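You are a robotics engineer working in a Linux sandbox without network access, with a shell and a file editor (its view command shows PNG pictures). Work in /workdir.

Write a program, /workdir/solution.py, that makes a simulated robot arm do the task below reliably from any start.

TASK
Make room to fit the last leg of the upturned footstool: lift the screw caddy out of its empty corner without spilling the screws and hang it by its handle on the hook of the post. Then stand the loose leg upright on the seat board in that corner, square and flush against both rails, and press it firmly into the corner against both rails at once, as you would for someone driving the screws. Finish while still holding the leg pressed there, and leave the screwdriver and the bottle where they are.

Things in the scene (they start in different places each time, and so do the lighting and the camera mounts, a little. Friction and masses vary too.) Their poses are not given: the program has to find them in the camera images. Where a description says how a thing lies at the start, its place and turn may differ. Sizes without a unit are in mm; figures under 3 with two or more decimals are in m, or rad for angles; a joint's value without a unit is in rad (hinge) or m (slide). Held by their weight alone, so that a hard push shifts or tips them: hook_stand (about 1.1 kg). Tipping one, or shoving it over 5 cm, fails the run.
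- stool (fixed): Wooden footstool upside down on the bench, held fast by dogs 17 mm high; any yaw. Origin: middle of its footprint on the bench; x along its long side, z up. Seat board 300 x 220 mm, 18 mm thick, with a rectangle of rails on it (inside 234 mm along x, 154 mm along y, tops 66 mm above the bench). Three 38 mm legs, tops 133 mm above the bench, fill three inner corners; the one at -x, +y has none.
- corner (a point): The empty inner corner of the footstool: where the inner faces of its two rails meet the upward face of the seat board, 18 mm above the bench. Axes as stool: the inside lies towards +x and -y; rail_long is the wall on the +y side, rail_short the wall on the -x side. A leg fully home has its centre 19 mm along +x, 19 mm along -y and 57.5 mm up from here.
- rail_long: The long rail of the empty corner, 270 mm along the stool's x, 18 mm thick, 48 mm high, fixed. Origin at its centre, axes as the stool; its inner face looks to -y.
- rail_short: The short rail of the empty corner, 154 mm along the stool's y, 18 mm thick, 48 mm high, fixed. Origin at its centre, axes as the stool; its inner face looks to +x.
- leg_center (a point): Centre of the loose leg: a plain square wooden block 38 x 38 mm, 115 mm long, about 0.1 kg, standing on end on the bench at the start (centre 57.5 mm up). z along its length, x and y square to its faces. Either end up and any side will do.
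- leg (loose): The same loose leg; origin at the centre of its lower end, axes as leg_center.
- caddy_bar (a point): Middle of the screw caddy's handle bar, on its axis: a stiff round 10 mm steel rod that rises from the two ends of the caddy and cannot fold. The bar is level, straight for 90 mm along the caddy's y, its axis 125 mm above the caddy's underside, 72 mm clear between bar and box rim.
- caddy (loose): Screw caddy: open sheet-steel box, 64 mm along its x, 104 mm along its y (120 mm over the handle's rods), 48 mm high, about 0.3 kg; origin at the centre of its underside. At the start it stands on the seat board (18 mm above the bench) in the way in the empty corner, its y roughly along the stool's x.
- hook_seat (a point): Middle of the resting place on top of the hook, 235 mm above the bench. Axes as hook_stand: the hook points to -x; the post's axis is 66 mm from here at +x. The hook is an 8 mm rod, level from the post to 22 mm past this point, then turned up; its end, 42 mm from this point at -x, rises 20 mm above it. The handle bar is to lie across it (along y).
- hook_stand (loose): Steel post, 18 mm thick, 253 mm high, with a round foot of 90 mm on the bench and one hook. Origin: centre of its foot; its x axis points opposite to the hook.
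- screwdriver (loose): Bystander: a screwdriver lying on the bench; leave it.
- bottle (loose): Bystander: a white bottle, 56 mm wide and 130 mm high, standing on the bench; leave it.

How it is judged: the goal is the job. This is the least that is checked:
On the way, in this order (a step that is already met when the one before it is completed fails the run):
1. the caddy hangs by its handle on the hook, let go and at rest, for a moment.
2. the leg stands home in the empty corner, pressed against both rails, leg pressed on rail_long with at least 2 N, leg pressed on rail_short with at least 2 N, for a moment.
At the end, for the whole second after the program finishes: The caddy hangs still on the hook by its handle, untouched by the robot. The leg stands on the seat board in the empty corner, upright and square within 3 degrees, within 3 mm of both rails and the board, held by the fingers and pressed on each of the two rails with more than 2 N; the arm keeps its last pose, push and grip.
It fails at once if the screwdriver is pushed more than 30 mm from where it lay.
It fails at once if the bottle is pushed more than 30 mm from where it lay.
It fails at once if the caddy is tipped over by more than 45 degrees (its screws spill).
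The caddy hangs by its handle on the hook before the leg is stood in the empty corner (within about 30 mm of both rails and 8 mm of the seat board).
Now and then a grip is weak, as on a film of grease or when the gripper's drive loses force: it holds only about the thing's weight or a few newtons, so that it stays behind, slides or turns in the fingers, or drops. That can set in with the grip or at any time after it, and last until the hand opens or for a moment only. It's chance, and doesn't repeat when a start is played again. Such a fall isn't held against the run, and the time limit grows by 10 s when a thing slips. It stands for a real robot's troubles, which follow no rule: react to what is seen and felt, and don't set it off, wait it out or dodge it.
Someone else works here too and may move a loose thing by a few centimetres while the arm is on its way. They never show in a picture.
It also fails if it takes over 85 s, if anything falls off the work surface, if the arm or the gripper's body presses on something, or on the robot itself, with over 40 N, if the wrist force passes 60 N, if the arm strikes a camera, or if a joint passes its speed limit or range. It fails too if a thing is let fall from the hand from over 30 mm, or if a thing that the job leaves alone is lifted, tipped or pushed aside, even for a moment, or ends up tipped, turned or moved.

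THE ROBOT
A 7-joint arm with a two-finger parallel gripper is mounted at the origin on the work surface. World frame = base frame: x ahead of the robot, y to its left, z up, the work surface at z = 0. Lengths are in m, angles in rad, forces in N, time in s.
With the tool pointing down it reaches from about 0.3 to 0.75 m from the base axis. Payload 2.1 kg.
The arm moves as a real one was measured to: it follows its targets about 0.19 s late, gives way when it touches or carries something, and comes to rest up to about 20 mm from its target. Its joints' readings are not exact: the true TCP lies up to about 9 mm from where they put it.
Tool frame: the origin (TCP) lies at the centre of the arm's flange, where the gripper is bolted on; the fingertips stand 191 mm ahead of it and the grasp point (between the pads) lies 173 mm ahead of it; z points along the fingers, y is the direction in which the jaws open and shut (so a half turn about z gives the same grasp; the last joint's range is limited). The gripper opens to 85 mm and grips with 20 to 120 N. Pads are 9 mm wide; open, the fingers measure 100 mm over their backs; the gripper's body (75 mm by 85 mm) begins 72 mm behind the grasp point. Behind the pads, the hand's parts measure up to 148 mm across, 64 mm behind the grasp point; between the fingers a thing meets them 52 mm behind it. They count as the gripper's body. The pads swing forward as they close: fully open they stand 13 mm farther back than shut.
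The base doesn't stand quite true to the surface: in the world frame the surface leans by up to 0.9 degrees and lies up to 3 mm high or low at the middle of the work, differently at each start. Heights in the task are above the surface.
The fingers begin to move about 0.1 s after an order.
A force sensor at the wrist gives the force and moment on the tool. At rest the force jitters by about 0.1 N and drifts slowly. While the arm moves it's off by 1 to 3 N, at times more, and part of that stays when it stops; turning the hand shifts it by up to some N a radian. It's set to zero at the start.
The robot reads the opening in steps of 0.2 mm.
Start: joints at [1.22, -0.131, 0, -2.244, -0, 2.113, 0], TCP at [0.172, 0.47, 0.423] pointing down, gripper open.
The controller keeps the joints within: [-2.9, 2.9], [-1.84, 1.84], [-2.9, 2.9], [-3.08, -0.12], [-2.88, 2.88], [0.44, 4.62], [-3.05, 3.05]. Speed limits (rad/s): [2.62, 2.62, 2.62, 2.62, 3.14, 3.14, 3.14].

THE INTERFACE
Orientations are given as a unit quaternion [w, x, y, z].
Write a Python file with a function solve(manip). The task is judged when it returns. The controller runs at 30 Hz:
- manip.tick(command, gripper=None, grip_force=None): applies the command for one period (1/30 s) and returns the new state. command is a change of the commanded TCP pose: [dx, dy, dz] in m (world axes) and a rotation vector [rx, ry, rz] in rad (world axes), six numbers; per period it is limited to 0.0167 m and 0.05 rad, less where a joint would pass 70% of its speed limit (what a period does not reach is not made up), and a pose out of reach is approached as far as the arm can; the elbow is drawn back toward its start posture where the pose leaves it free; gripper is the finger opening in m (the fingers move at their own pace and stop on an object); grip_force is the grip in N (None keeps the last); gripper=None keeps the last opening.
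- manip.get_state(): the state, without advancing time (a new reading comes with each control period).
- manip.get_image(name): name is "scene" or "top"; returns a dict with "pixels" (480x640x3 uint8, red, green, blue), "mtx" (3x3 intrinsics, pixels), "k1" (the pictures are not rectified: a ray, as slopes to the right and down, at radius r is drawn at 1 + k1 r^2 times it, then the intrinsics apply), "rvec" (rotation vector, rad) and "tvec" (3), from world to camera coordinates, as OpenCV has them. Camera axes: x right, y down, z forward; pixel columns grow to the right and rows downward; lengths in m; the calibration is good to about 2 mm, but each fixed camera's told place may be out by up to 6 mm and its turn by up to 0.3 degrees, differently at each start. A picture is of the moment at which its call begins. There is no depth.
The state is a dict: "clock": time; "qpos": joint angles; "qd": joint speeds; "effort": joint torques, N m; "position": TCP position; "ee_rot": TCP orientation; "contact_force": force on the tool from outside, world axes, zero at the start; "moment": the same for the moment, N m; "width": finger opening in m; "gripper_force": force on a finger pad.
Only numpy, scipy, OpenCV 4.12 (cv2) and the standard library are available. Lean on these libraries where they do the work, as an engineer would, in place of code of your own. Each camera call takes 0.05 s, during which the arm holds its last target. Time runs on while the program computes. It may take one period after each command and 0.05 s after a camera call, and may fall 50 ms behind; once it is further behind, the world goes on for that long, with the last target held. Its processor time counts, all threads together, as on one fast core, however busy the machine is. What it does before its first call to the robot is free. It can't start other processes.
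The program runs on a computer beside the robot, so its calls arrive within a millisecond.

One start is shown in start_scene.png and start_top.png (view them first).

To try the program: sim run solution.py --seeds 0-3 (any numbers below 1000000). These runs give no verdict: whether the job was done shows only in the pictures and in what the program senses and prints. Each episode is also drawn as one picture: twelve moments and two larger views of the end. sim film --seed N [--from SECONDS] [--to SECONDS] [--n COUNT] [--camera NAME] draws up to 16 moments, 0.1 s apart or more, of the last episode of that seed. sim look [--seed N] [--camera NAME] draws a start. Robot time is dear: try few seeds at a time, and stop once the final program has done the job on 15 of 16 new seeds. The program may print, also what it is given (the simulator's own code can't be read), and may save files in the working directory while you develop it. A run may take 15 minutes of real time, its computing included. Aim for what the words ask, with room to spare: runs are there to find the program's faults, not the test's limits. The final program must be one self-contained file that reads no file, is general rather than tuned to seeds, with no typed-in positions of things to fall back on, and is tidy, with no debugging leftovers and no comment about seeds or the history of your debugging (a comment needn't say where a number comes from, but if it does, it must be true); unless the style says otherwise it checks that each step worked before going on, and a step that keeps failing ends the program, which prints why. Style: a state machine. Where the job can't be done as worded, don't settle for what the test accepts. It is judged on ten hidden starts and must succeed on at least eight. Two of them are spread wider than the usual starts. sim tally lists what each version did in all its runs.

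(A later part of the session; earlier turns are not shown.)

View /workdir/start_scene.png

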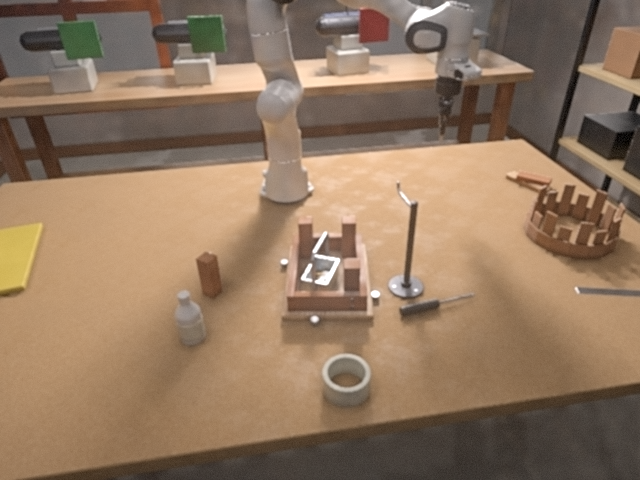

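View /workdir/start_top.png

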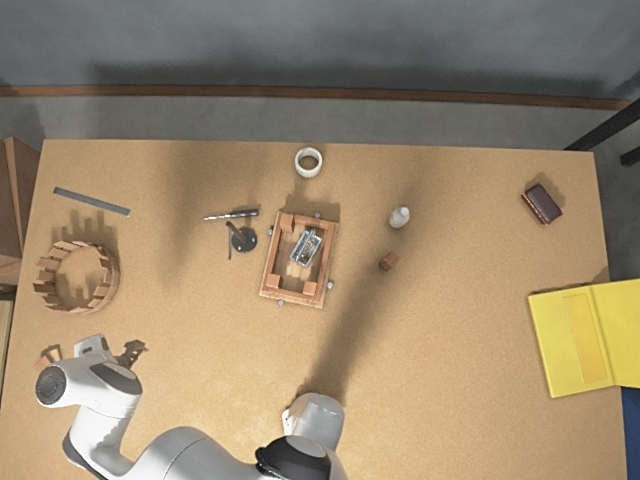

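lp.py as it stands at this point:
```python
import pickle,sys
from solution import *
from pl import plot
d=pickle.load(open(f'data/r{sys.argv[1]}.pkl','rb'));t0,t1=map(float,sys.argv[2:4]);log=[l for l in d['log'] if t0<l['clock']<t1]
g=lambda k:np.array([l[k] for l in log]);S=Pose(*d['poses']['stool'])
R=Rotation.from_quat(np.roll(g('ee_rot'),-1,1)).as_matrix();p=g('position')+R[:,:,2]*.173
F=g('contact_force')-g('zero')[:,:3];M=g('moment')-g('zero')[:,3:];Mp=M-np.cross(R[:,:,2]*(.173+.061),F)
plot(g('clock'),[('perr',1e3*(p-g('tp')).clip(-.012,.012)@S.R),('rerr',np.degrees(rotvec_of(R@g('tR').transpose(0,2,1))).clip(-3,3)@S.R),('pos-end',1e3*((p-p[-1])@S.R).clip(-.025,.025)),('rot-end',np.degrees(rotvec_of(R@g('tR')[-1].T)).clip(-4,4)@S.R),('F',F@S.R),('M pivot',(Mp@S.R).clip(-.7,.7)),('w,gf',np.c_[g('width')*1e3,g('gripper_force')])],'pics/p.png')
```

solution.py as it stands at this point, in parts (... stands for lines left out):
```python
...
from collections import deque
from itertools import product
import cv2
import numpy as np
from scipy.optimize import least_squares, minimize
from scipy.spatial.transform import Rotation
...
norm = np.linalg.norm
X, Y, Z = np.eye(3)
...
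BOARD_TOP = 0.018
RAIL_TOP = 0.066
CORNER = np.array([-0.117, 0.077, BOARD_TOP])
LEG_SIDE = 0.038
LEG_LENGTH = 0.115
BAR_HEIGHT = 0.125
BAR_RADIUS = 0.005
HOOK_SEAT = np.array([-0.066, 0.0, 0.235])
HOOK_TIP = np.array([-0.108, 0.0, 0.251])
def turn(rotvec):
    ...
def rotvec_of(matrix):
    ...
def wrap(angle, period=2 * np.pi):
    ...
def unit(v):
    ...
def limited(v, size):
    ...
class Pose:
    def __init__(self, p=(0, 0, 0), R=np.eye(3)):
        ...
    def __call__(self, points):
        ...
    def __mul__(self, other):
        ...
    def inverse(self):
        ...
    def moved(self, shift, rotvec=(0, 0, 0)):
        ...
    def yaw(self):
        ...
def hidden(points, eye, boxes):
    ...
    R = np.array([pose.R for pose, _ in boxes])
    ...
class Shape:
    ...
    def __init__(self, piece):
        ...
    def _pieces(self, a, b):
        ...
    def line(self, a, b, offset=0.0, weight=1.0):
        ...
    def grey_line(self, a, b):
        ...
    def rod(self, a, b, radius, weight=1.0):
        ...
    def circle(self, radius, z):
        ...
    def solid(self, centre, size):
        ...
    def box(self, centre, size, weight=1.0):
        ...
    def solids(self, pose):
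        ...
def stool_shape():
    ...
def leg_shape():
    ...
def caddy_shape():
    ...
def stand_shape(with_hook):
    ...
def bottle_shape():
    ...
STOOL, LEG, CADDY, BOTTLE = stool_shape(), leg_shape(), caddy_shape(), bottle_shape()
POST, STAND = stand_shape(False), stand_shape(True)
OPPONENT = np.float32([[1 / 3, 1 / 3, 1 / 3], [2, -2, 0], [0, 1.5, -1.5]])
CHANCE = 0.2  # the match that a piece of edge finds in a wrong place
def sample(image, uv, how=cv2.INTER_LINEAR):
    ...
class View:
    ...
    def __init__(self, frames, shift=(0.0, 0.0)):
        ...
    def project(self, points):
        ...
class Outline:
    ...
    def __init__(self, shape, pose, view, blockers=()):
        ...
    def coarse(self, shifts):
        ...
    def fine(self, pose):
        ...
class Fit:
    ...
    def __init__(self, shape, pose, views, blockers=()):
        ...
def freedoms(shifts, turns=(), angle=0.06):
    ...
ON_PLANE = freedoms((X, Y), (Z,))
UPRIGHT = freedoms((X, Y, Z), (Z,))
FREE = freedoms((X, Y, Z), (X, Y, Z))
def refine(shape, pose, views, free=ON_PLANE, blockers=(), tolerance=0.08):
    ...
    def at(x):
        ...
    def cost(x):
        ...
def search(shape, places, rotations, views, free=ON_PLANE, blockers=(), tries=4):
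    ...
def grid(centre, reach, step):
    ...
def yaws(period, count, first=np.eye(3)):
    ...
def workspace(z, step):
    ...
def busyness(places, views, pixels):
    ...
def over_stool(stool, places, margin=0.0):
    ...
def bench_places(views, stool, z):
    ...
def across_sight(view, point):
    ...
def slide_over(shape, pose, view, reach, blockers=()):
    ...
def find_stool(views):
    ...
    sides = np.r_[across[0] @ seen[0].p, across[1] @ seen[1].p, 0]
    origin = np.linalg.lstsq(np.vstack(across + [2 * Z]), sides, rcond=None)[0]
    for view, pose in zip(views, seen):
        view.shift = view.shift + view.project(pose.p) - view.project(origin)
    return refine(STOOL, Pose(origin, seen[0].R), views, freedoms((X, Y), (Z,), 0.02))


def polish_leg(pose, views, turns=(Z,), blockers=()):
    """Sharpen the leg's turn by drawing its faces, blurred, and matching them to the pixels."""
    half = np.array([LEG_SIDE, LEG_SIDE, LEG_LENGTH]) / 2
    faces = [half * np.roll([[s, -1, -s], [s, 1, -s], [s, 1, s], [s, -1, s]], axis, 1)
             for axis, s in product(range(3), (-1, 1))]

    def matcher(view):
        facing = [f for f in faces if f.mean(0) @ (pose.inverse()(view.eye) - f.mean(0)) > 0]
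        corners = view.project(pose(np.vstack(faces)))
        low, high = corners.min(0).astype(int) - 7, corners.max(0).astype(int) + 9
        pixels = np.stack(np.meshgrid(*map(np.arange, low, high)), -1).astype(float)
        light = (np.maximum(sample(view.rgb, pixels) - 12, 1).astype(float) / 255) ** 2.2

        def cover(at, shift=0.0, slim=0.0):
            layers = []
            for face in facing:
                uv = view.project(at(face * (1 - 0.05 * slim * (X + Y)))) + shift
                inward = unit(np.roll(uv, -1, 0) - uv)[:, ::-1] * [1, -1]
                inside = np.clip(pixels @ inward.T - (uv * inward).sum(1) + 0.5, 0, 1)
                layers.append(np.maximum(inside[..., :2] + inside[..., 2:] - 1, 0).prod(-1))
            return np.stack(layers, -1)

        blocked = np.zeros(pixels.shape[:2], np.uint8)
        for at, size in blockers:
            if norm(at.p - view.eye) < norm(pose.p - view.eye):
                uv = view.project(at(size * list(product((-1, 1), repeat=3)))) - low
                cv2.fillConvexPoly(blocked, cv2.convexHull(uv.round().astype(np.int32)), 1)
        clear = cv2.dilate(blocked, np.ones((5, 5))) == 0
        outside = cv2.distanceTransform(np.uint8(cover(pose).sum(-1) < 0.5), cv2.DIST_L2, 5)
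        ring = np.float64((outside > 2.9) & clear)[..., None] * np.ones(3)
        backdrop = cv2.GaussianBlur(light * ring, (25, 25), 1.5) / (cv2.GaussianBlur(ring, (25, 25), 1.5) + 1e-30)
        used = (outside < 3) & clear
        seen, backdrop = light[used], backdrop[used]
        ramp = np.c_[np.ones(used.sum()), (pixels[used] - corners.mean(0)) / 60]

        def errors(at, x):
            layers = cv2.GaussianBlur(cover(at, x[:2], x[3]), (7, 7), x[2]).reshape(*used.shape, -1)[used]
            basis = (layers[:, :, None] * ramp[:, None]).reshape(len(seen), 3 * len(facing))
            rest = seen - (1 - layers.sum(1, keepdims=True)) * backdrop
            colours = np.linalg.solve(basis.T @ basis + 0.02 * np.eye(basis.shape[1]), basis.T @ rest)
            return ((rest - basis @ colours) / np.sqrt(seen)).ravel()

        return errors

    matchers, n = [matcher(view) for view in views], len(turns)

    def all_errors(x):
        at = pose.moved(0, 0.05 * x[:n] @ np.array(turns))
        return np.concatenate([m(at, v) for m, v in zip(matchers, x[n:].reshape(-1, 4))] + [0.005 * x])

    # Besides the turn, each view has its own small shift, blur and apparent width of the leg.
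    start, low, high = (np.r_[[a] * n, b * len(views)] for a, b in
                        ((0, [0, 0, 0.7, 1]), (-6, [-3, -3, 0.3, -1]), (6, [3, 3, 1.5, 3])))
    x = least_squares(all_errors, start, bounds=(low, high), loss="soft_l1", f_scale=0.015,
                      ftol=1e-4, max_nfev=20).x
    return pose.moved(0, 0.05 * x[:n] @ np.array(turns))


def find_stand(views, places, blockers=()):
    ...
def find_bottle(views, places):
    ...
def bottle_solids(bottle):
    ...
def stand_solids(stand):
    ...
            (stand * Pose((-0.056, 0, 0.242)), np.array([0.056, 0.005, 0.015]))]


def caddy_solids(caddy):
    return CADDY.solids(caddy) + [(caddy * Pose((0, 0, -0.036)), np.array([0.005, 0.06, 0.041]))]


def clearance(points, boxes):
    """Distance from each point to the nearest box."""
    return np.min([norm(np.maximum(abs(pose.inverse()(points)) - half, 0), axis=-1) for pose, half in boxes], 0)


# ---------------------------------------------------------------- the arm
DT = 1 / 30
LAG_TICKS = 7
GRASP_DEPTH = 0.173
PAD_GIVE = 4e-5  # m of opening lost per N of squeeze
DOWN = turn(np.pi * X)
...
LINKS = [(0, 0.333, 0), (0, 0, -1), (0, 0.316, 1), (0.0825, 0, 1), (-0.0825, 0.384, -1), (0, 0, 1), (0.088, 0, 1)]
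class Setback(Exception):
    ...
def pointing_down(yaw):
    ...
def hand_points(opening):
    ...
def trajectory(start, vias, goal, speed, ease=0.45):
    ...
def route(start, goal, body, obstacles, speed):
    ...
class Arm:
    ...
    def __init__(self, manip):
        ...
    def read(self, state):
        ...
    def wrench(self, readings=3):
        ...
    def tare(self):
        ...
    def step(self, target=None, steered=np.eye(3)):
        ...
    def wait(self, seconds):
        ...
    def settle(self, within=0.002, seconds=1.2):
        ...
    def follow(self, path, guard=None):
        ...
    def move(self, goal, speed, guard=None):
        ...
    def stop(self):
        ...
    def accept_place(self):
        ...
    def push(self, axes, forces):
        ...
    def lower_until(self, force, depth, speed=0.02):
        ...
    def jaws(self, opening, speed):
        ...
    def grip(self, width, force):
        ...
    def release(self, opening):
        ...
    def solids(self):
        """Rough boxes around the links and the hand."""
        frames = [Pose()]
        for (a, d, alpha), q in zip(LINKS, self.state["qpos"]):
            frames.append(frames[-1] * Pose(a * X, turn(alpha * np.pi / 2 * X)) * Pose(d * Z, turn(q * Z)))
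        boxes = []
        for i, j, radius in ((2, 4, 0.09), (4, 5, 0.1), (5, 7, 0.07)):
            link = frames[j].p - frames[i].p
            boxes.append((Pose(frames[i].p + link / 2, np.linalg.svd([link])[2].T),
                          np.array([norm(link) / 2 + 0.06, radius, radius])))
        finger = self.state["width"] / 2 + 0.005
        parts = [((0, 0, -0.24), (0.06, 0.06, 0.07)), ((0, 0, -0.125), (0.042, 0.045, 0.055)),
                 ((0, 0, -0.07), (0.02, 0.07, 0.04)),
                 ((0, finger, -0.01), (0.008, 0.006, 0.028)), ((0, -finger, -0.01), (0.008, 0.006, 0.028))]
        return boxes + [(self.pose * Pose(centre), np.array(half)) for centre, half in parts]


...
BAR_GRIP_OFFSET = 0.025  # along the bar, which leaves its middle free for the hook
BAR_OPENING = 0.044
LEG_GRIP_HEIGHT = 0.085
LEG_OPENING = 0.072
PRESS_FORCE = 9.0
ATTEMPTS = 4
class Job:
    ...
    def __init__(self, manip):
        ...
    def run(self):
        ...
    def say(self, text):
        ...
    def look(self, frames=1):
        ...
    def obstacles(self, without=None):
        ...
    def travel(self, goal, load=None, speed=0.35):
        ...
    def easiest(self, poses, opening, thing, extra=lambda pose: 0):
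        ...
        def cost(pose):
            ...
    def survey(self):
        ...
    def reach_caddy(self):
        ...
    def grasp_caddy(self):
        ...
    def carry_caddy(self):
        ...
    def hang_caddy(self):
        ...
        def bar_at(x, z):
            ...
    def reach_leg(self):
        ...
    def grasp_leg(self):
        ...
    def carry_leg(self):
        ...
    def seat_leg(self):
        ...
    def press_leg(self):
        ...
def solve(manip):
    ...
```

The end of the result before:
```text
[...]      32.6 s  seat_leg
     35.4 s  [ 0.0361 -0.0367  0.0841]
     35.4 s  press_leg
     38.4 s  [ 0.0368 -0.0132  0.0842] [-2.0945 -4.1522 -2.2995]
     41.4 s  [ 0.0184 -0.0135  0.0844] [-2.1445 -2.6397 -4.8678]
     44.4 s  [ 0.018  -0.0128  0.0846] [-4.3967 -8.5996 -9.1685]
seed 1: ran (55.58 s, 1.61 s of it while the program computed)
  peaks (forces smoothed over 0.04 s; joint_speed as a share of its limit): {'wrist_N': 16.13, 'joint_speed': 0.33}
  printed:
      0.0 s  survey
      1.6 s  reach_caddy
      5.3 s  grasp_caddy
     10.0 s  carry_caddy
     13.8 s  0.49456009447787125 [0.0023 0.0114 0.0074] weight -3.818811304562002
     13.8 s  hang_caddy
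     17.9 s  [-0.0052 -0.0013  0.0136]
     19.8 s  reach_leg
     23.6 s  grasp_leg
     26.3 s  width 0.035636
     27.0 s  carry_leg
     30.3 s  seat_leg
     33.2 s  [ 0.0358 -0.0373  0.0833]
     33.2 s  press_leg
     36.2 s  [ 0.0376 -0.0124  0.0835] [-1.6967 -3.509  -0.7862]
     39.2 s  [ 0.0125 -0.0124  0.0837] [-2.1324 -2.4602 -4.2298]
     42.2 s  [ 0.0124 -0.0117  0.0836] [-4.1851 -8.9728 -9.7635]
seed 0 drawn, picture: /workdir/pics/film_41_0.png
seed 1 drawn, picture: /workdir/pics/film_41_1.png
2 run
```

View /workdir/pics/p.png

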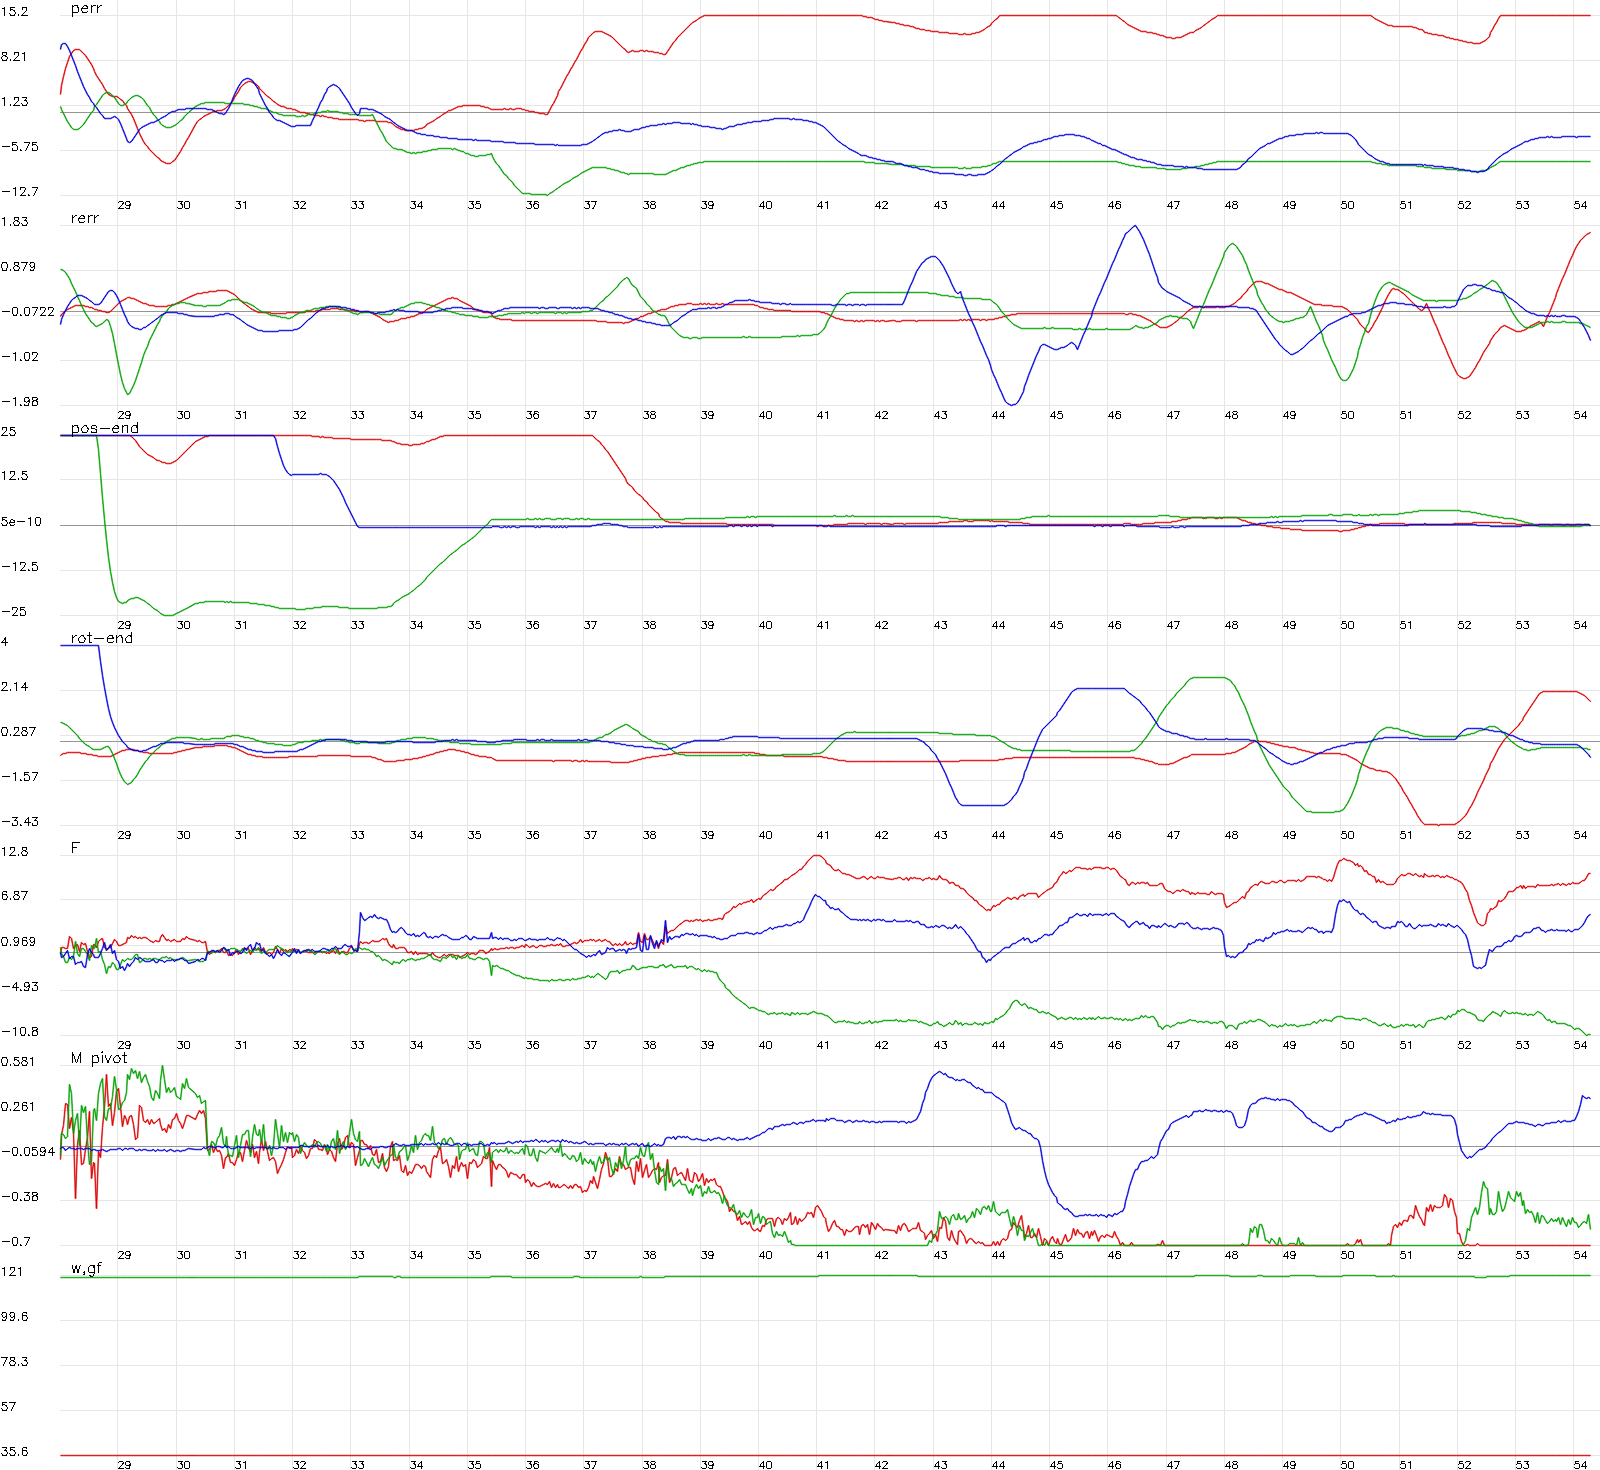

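```bash
cd /workdir; sed -i 's/(.173+.061)/(.173+.061+.08)/' lp.py; python3 lp.py 0 35 90; cp pics/p.png pics/p0.png;python3 lp.py 1 33 90; python3 -c "
import cv2,numpy as np
cv2.imwrite('pics/p.png',np.vstack([cv2.imread(f)[630:1260] for f in('pics/p0.png','pics/p.png')]))"
cat > li.py <<'E'
import pickle,sys
from solution import *
rows=[]
for s in sys.argv[1:]:
    d=pickle.load(open(f'data/r{s}.pkl','rb'));r=[]
    for n,im,st,P in d['ims'][4:]:
        if n!='scene':continue
        v=View([im],d['shifts'][0]);H=Pose(st['position'],Rotation.from_quat(np.roll(st['ee_rot'],-1)).as_matrix())*Pose(.173*Z)
        c=v.project(H.p);k=4;M=np.array([[k,0,200-k*c[0]],[0,k,200-k*c[1]]]);o=cv2.warpAffine(im['pixels'][...,::-1],M,(400,400),flags=cv2.INTER_CUBIC)
        w=st['width']/2+.0035
        for u in v.project(H([(0,y*w,z) for y in(-1,1) for z in(.018,-.02)]+[(0,0,-.072)])): cv2.circle(o,tuple((M@np.r_[u,1]).astype(int)),2,(0,255,0),-1)
        cv2.putText(o,'%s %.1f'%(s,st['clock']),(5,15),0,.5,(0,255,255));r.append(o)
    rows+=r
rows+=[rows[0]*0]*(-len(rows)%5)
cv2.imwrite('pics/z.png',np.vstack([np.hstack(rows[i:i+5]) for i in range(0,len(rows),5)]))
E
python3 li.py 0 1
```

View /workdir/pics/p.png

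View /workdir/pics/z.png

View /workdir/pics/film_41_1.png

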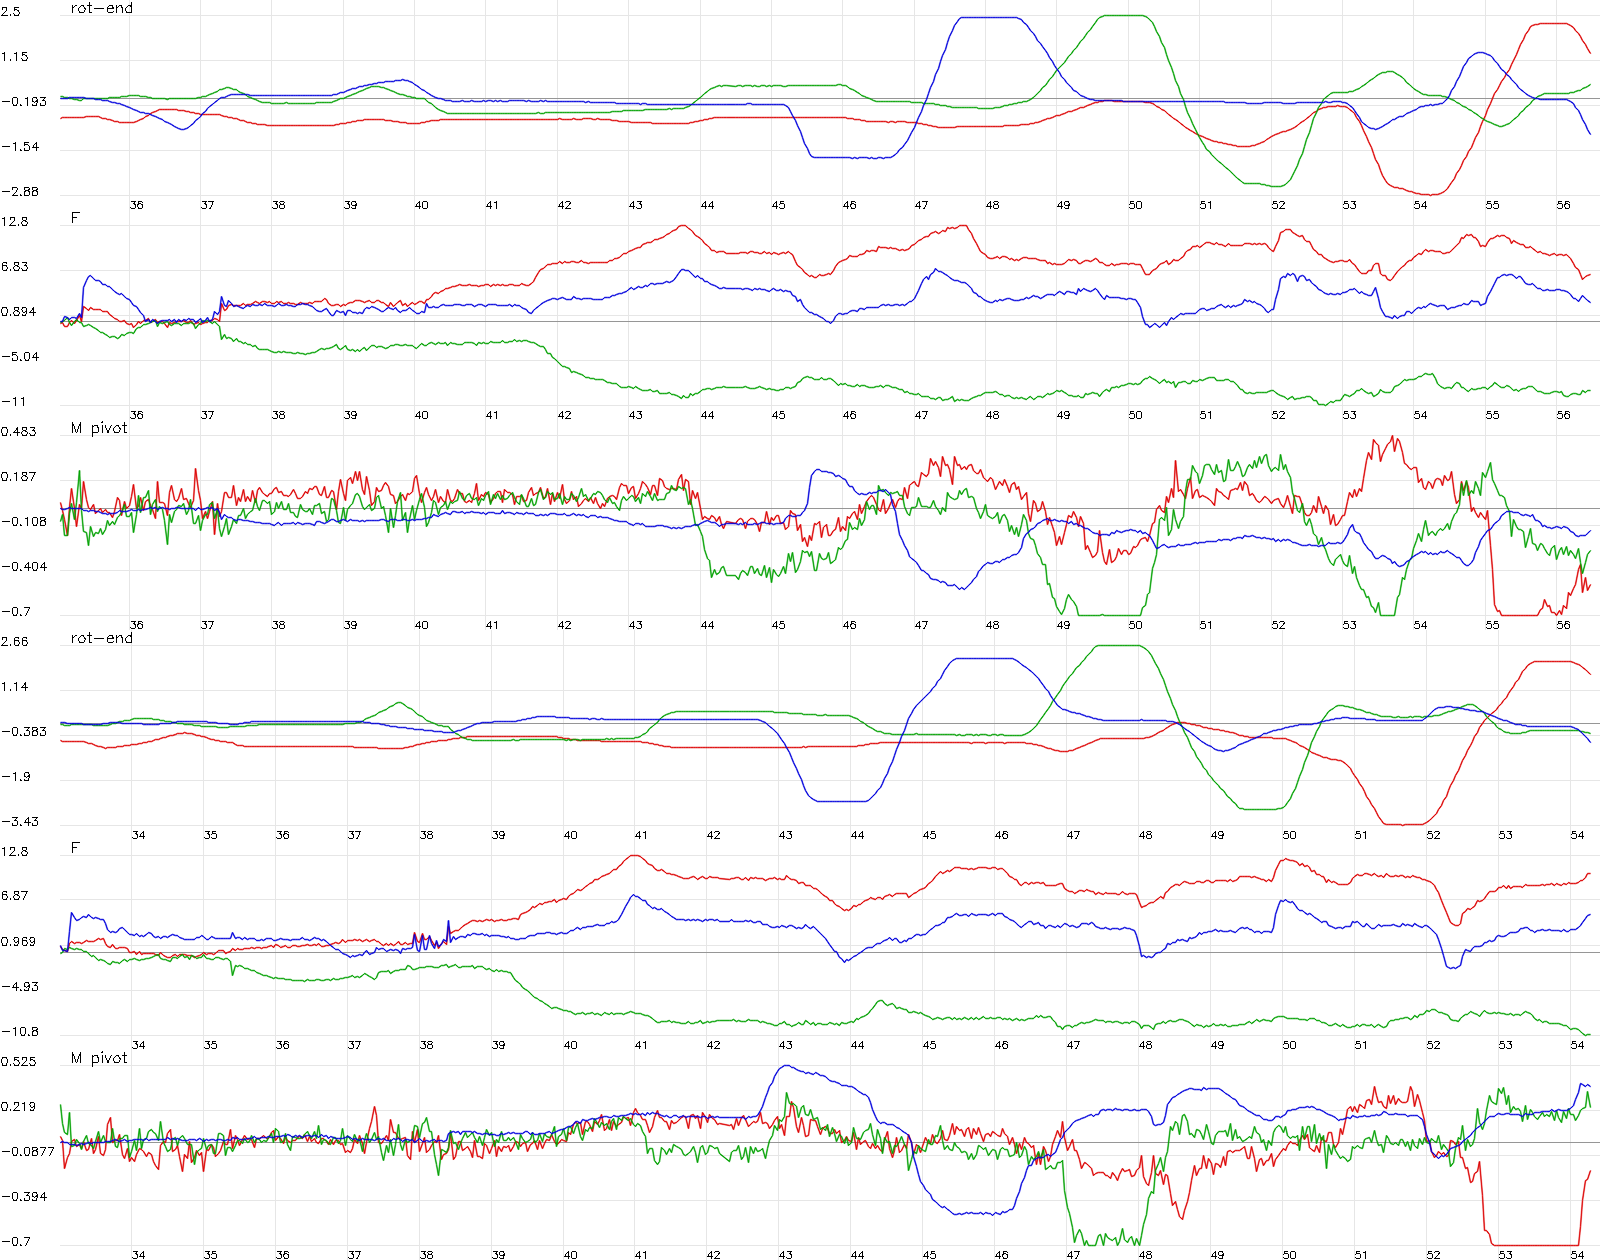

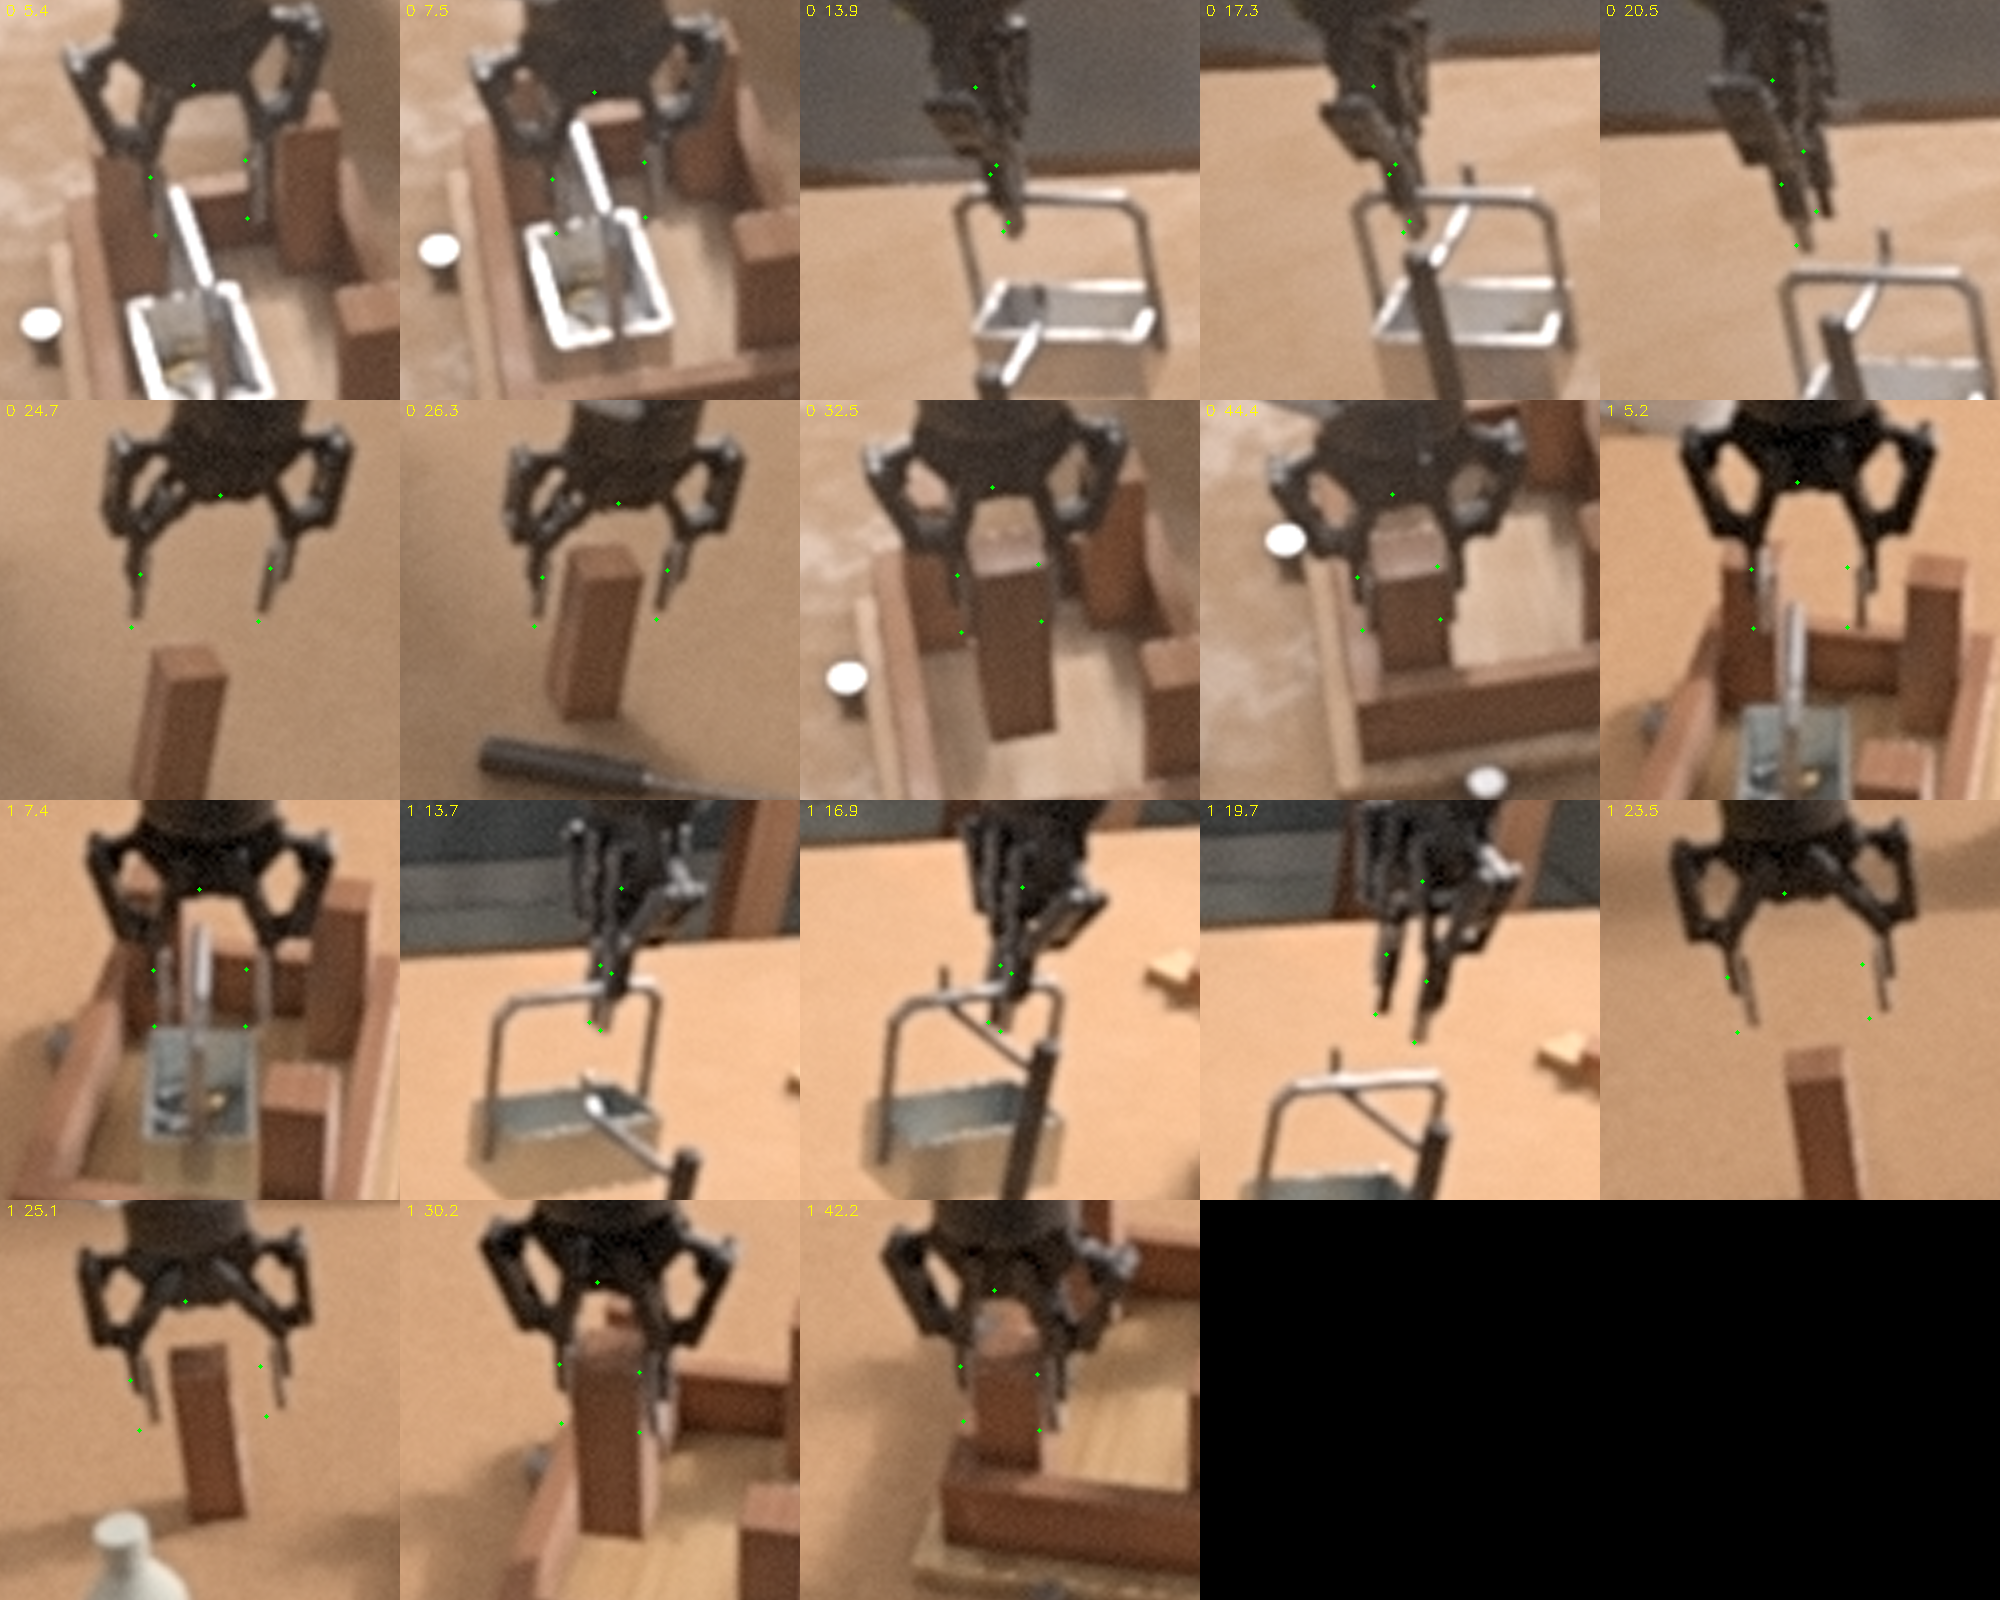

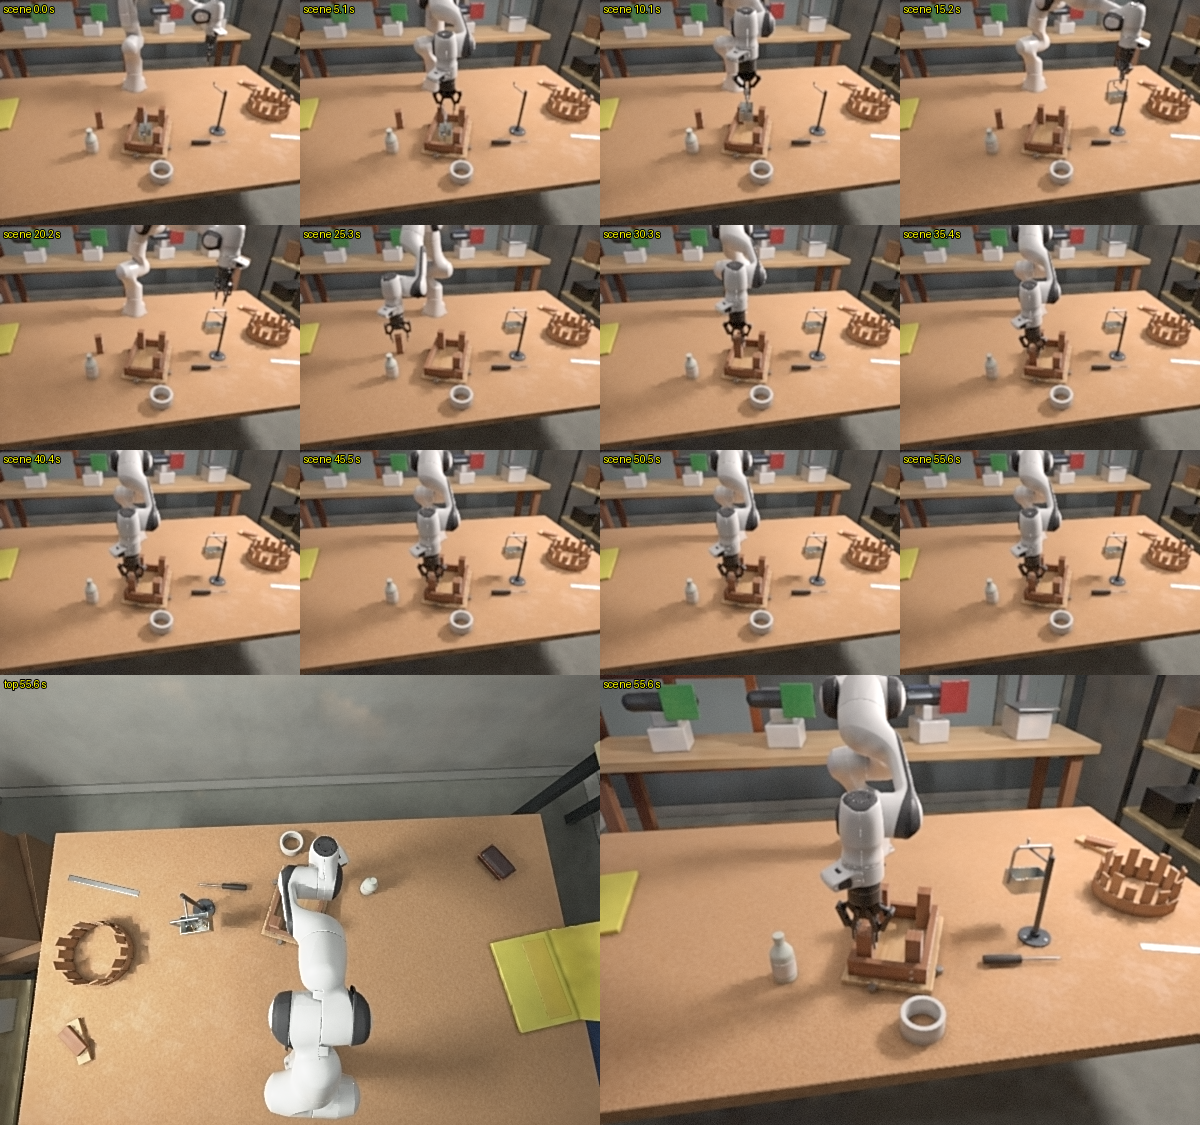

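```bash
cd /workdir; python3 - <<'E'
s=open('arm.py').read()
s=s.replace('''def clearance(''','''def hand_solids(hand, opening):
    """Boxes for the gripper's body, links and fingers; `hand` is the pose of the grasp point."""
    out = opening / 2 - 0.005
    swing = np.array([0, out, np.sqrt(0.057 ** 2 - out ** 2)])
    inner, outer = np.array([0, 0.013, -0.086]), np.array([0, 0.031, -0.092])
    knuckle = outer + 0.56 * turn(-0.98 * X) @ swing
    root = inner + swing
    bars = [(inner, root, 0.017, 0.005), (outer, knuckle, 0.01, 0.007), (knuckle, outer + swing, 0.013, 0.006),
            (outer + swing, root, 0.008, 0.006),
            (root - 0.003 * Y, root + (0, -0.003, 0.027), 0.01, 0.004),
            (root - 0.005 * Y, root + (0, -0.005, 0.047), 0.0045, 0.003)]
    boxes = [(Pose(-0.115 * Z), np.array([0.027, 0.038, 0.041]))]
    for (a, b, wide, thick), R in product(bars, yaws(2 * np.pi, 2)):
        along = unit(b - a)
        boxes.append((Pose(R=R) * Pose((a + b) / 2, np.c_[X, np.cross(along, X), along]),
                      np.array([wide, thick, norm(b - a) / 2])))
    return [(hand * pose, half) for pose, half in boxes]


def hand_offset(hand, opening, view, empty):
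    """How far, across the line of sight, the hand is seen from its told pose; `empty` lacks the hand."""
    reach = 8
    boxes = hand_solids(hand, opening)
    low = view.project(hand(-0.04 * Z)).astype(int) - (45, 30)
    size = np.array([90, 66])
    template = np.float32(silhouette(boxes, view, low, size, 4))
    pixels = pixel_grid(low - reach, low + size + reach)
    now, before = (np.log(sample(v.rgb, pixels)) for v in (view, empty))
    dark = np.median(np.log(sample(view.rgb, view.project(grid(hand(-0.1 * Z), 0.015, 0.005))[None])[0]), 0)
    unlike_backdrop = norm(now - before - np.median(now - before), axis=-1)
    unlike_hand = norm(np.maximum(now - dark, 0), axis=-1)
    rating = cv2.matchTemplate(np.clip(unlike_backdrop - 0.7 * unlike_hand, -0.6, 0.6), template, cv2.TM_CCOEFF_NORMED)
    _, best, _, spot = cv2.minMaxLoc(cv2.resize(rating, None, fx=5, fy=5, interpolation=cv2.INTER_CUBIC))
    if best < 0.5:
        return np.zeros(3)
    axes = 0.001 * across_sight(view, hand.p)
    per_axis = view.project(hand.p + axes) - view.project(hand.p)
    return np.linalg.solve(per_axis.T, (np.array(spot) - 2) / 5 - reach) @ axes


def clearance(''')
a=s.index('        finger = self.state["width"] / 2')
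s=s[:a]+'''        boxes.append((self.pose * Pose(-0.23 * Z), np.array([0.055, 0.055, 0.08])))
        return boxes + hand_solids(self.pose, self.state["width"])
'''
open('arm.py','w').write(s)
s=open('vis.py').read()
s=s.replace('''def polish_leg(''','''def pixel_grid(low, high):
    return np.stack(np.meshgrid(*map(np.arange, low, high)), -1).astype(float)


def silhouette(boxes, view, low, size, zoom=2):
    """How much of each pixel the boxes cover, in the window of that size with its corner at `low`."""
    mask = np.zeros(size[::-1] * zoom, np.uint8)
    for pose, half in boxes:
        uv = (view.project(pose(half * list(product((-1, 1), repeat=3)))) - low + 0.5) * zoom
        cv2.fillConvexPoly(mask, cv2.convexHull(uv.astype(np.int32)), 255)
    return cv2.resize(mask, tuple(size), interpolation=cv2.INTER_AREA) / 255


def polish_leg(''')
s=s.replace("pixels = np.stack(np.meshgrid(*map(np.arange, low, high)), -1).astype(float)","pixels = pixel_grid(low, high)")
a=s.index("        blocked = np.zeros(pixels");b=s.index("        outside = ")
s=s[:a]+'''        nearer = [box for box in blockers if hidden(pose(LEG.edges[:, :3] * 1.1), view.eye, [box]).any()]
        clear = cv2.dilate(silhouette(nearer, view, low, high - low), np.ones((3, 3))) == 0
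'''+s[b:]
open('vis.py','w').write(s)
s=open('li.py').read()
s=s.replace("        w=st","        off=hand_offset(H,st['width'],v,View([d['ims'][0][1]]));print(s,round(st['clock'],1),(off*1e3).round(1));m=silhouette(hand_solids(H.moved(off),st['width']),v,np.zeros(2),np.array([640,480]),4);cv2.drawContours(o,cv2.findContours(np.uint8(cv2.warpAffine(m,M,(400,400))>.5),1,1)[0],-1,(255,255,0),1)\n        w=st")
open('li.py','w').write(s)
E
cat vis.py arm.py job.py > solution.py; python3 li.py 0 1; python3 - <<'E'
import pickle
for s in(0,1): print([round(l['gripper_force']) for l in pickle.load(open(f'/workdir/data/r{s}.pkl','rb'))['log'][180:520:8]])
E
```

View /workdir/pics/z.png

```text
0 5.4 [-5.3  4.3  7.4]
0 7.5 [-5.8  3.6  7.4]
0 13.9 [-7.   2.8 13.6]
0 17.3 [-7.6  2.1 13.1]
0 20.5 [-6.2  2.8 10.9]
0 24.7 [-4.8  3.6  9.2]
0 26.3 [-5.2  2.   7.8]
0 32.5 [-6.5  4.   8.5]
0 44.4 [-6.7  4.9  7.4]
1 5.2 [-3.9  8.4  8. ]
1 7.4 [-5.3  6.2  8.8]
1 13.7 [-4.3  3.1 13.5]
1 16.9 [-5.7  3.3 14.5]
1 19.7 [-4.   2.9 12.2]
1 23.5 [-4.6  6.3  6.9]
1 25.1 [-6.   7.1  8.1]
1 30.2 [-5.6  8.1  9.3]
1 42.2 [-6.5  8.7  8.9]
[0, 0, 0, 78, 79, 78, 78, 78, 78, 78, 78, 78, 78, 78, 78, 78, 78, 78, 78, 78, 78, 78, 78, 78, 78, 78, 78, 78, 78, 78, 78, 78, 78, 78, 78, 78, 78, 78, 78, 78, 78, 11, 0]
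[0, 1, 53, 78, 78, 78, 78, 78, 78, 78, 78, 78, 78, 78, 78, 78, 78, 78, 78, 78, 78, 78, 78, 78, 78, 78, 78, 78, 78, 78, 78, 78, 78, 78, 78, 78, 78, 78, 4, 0, 0, 0, 0]
```

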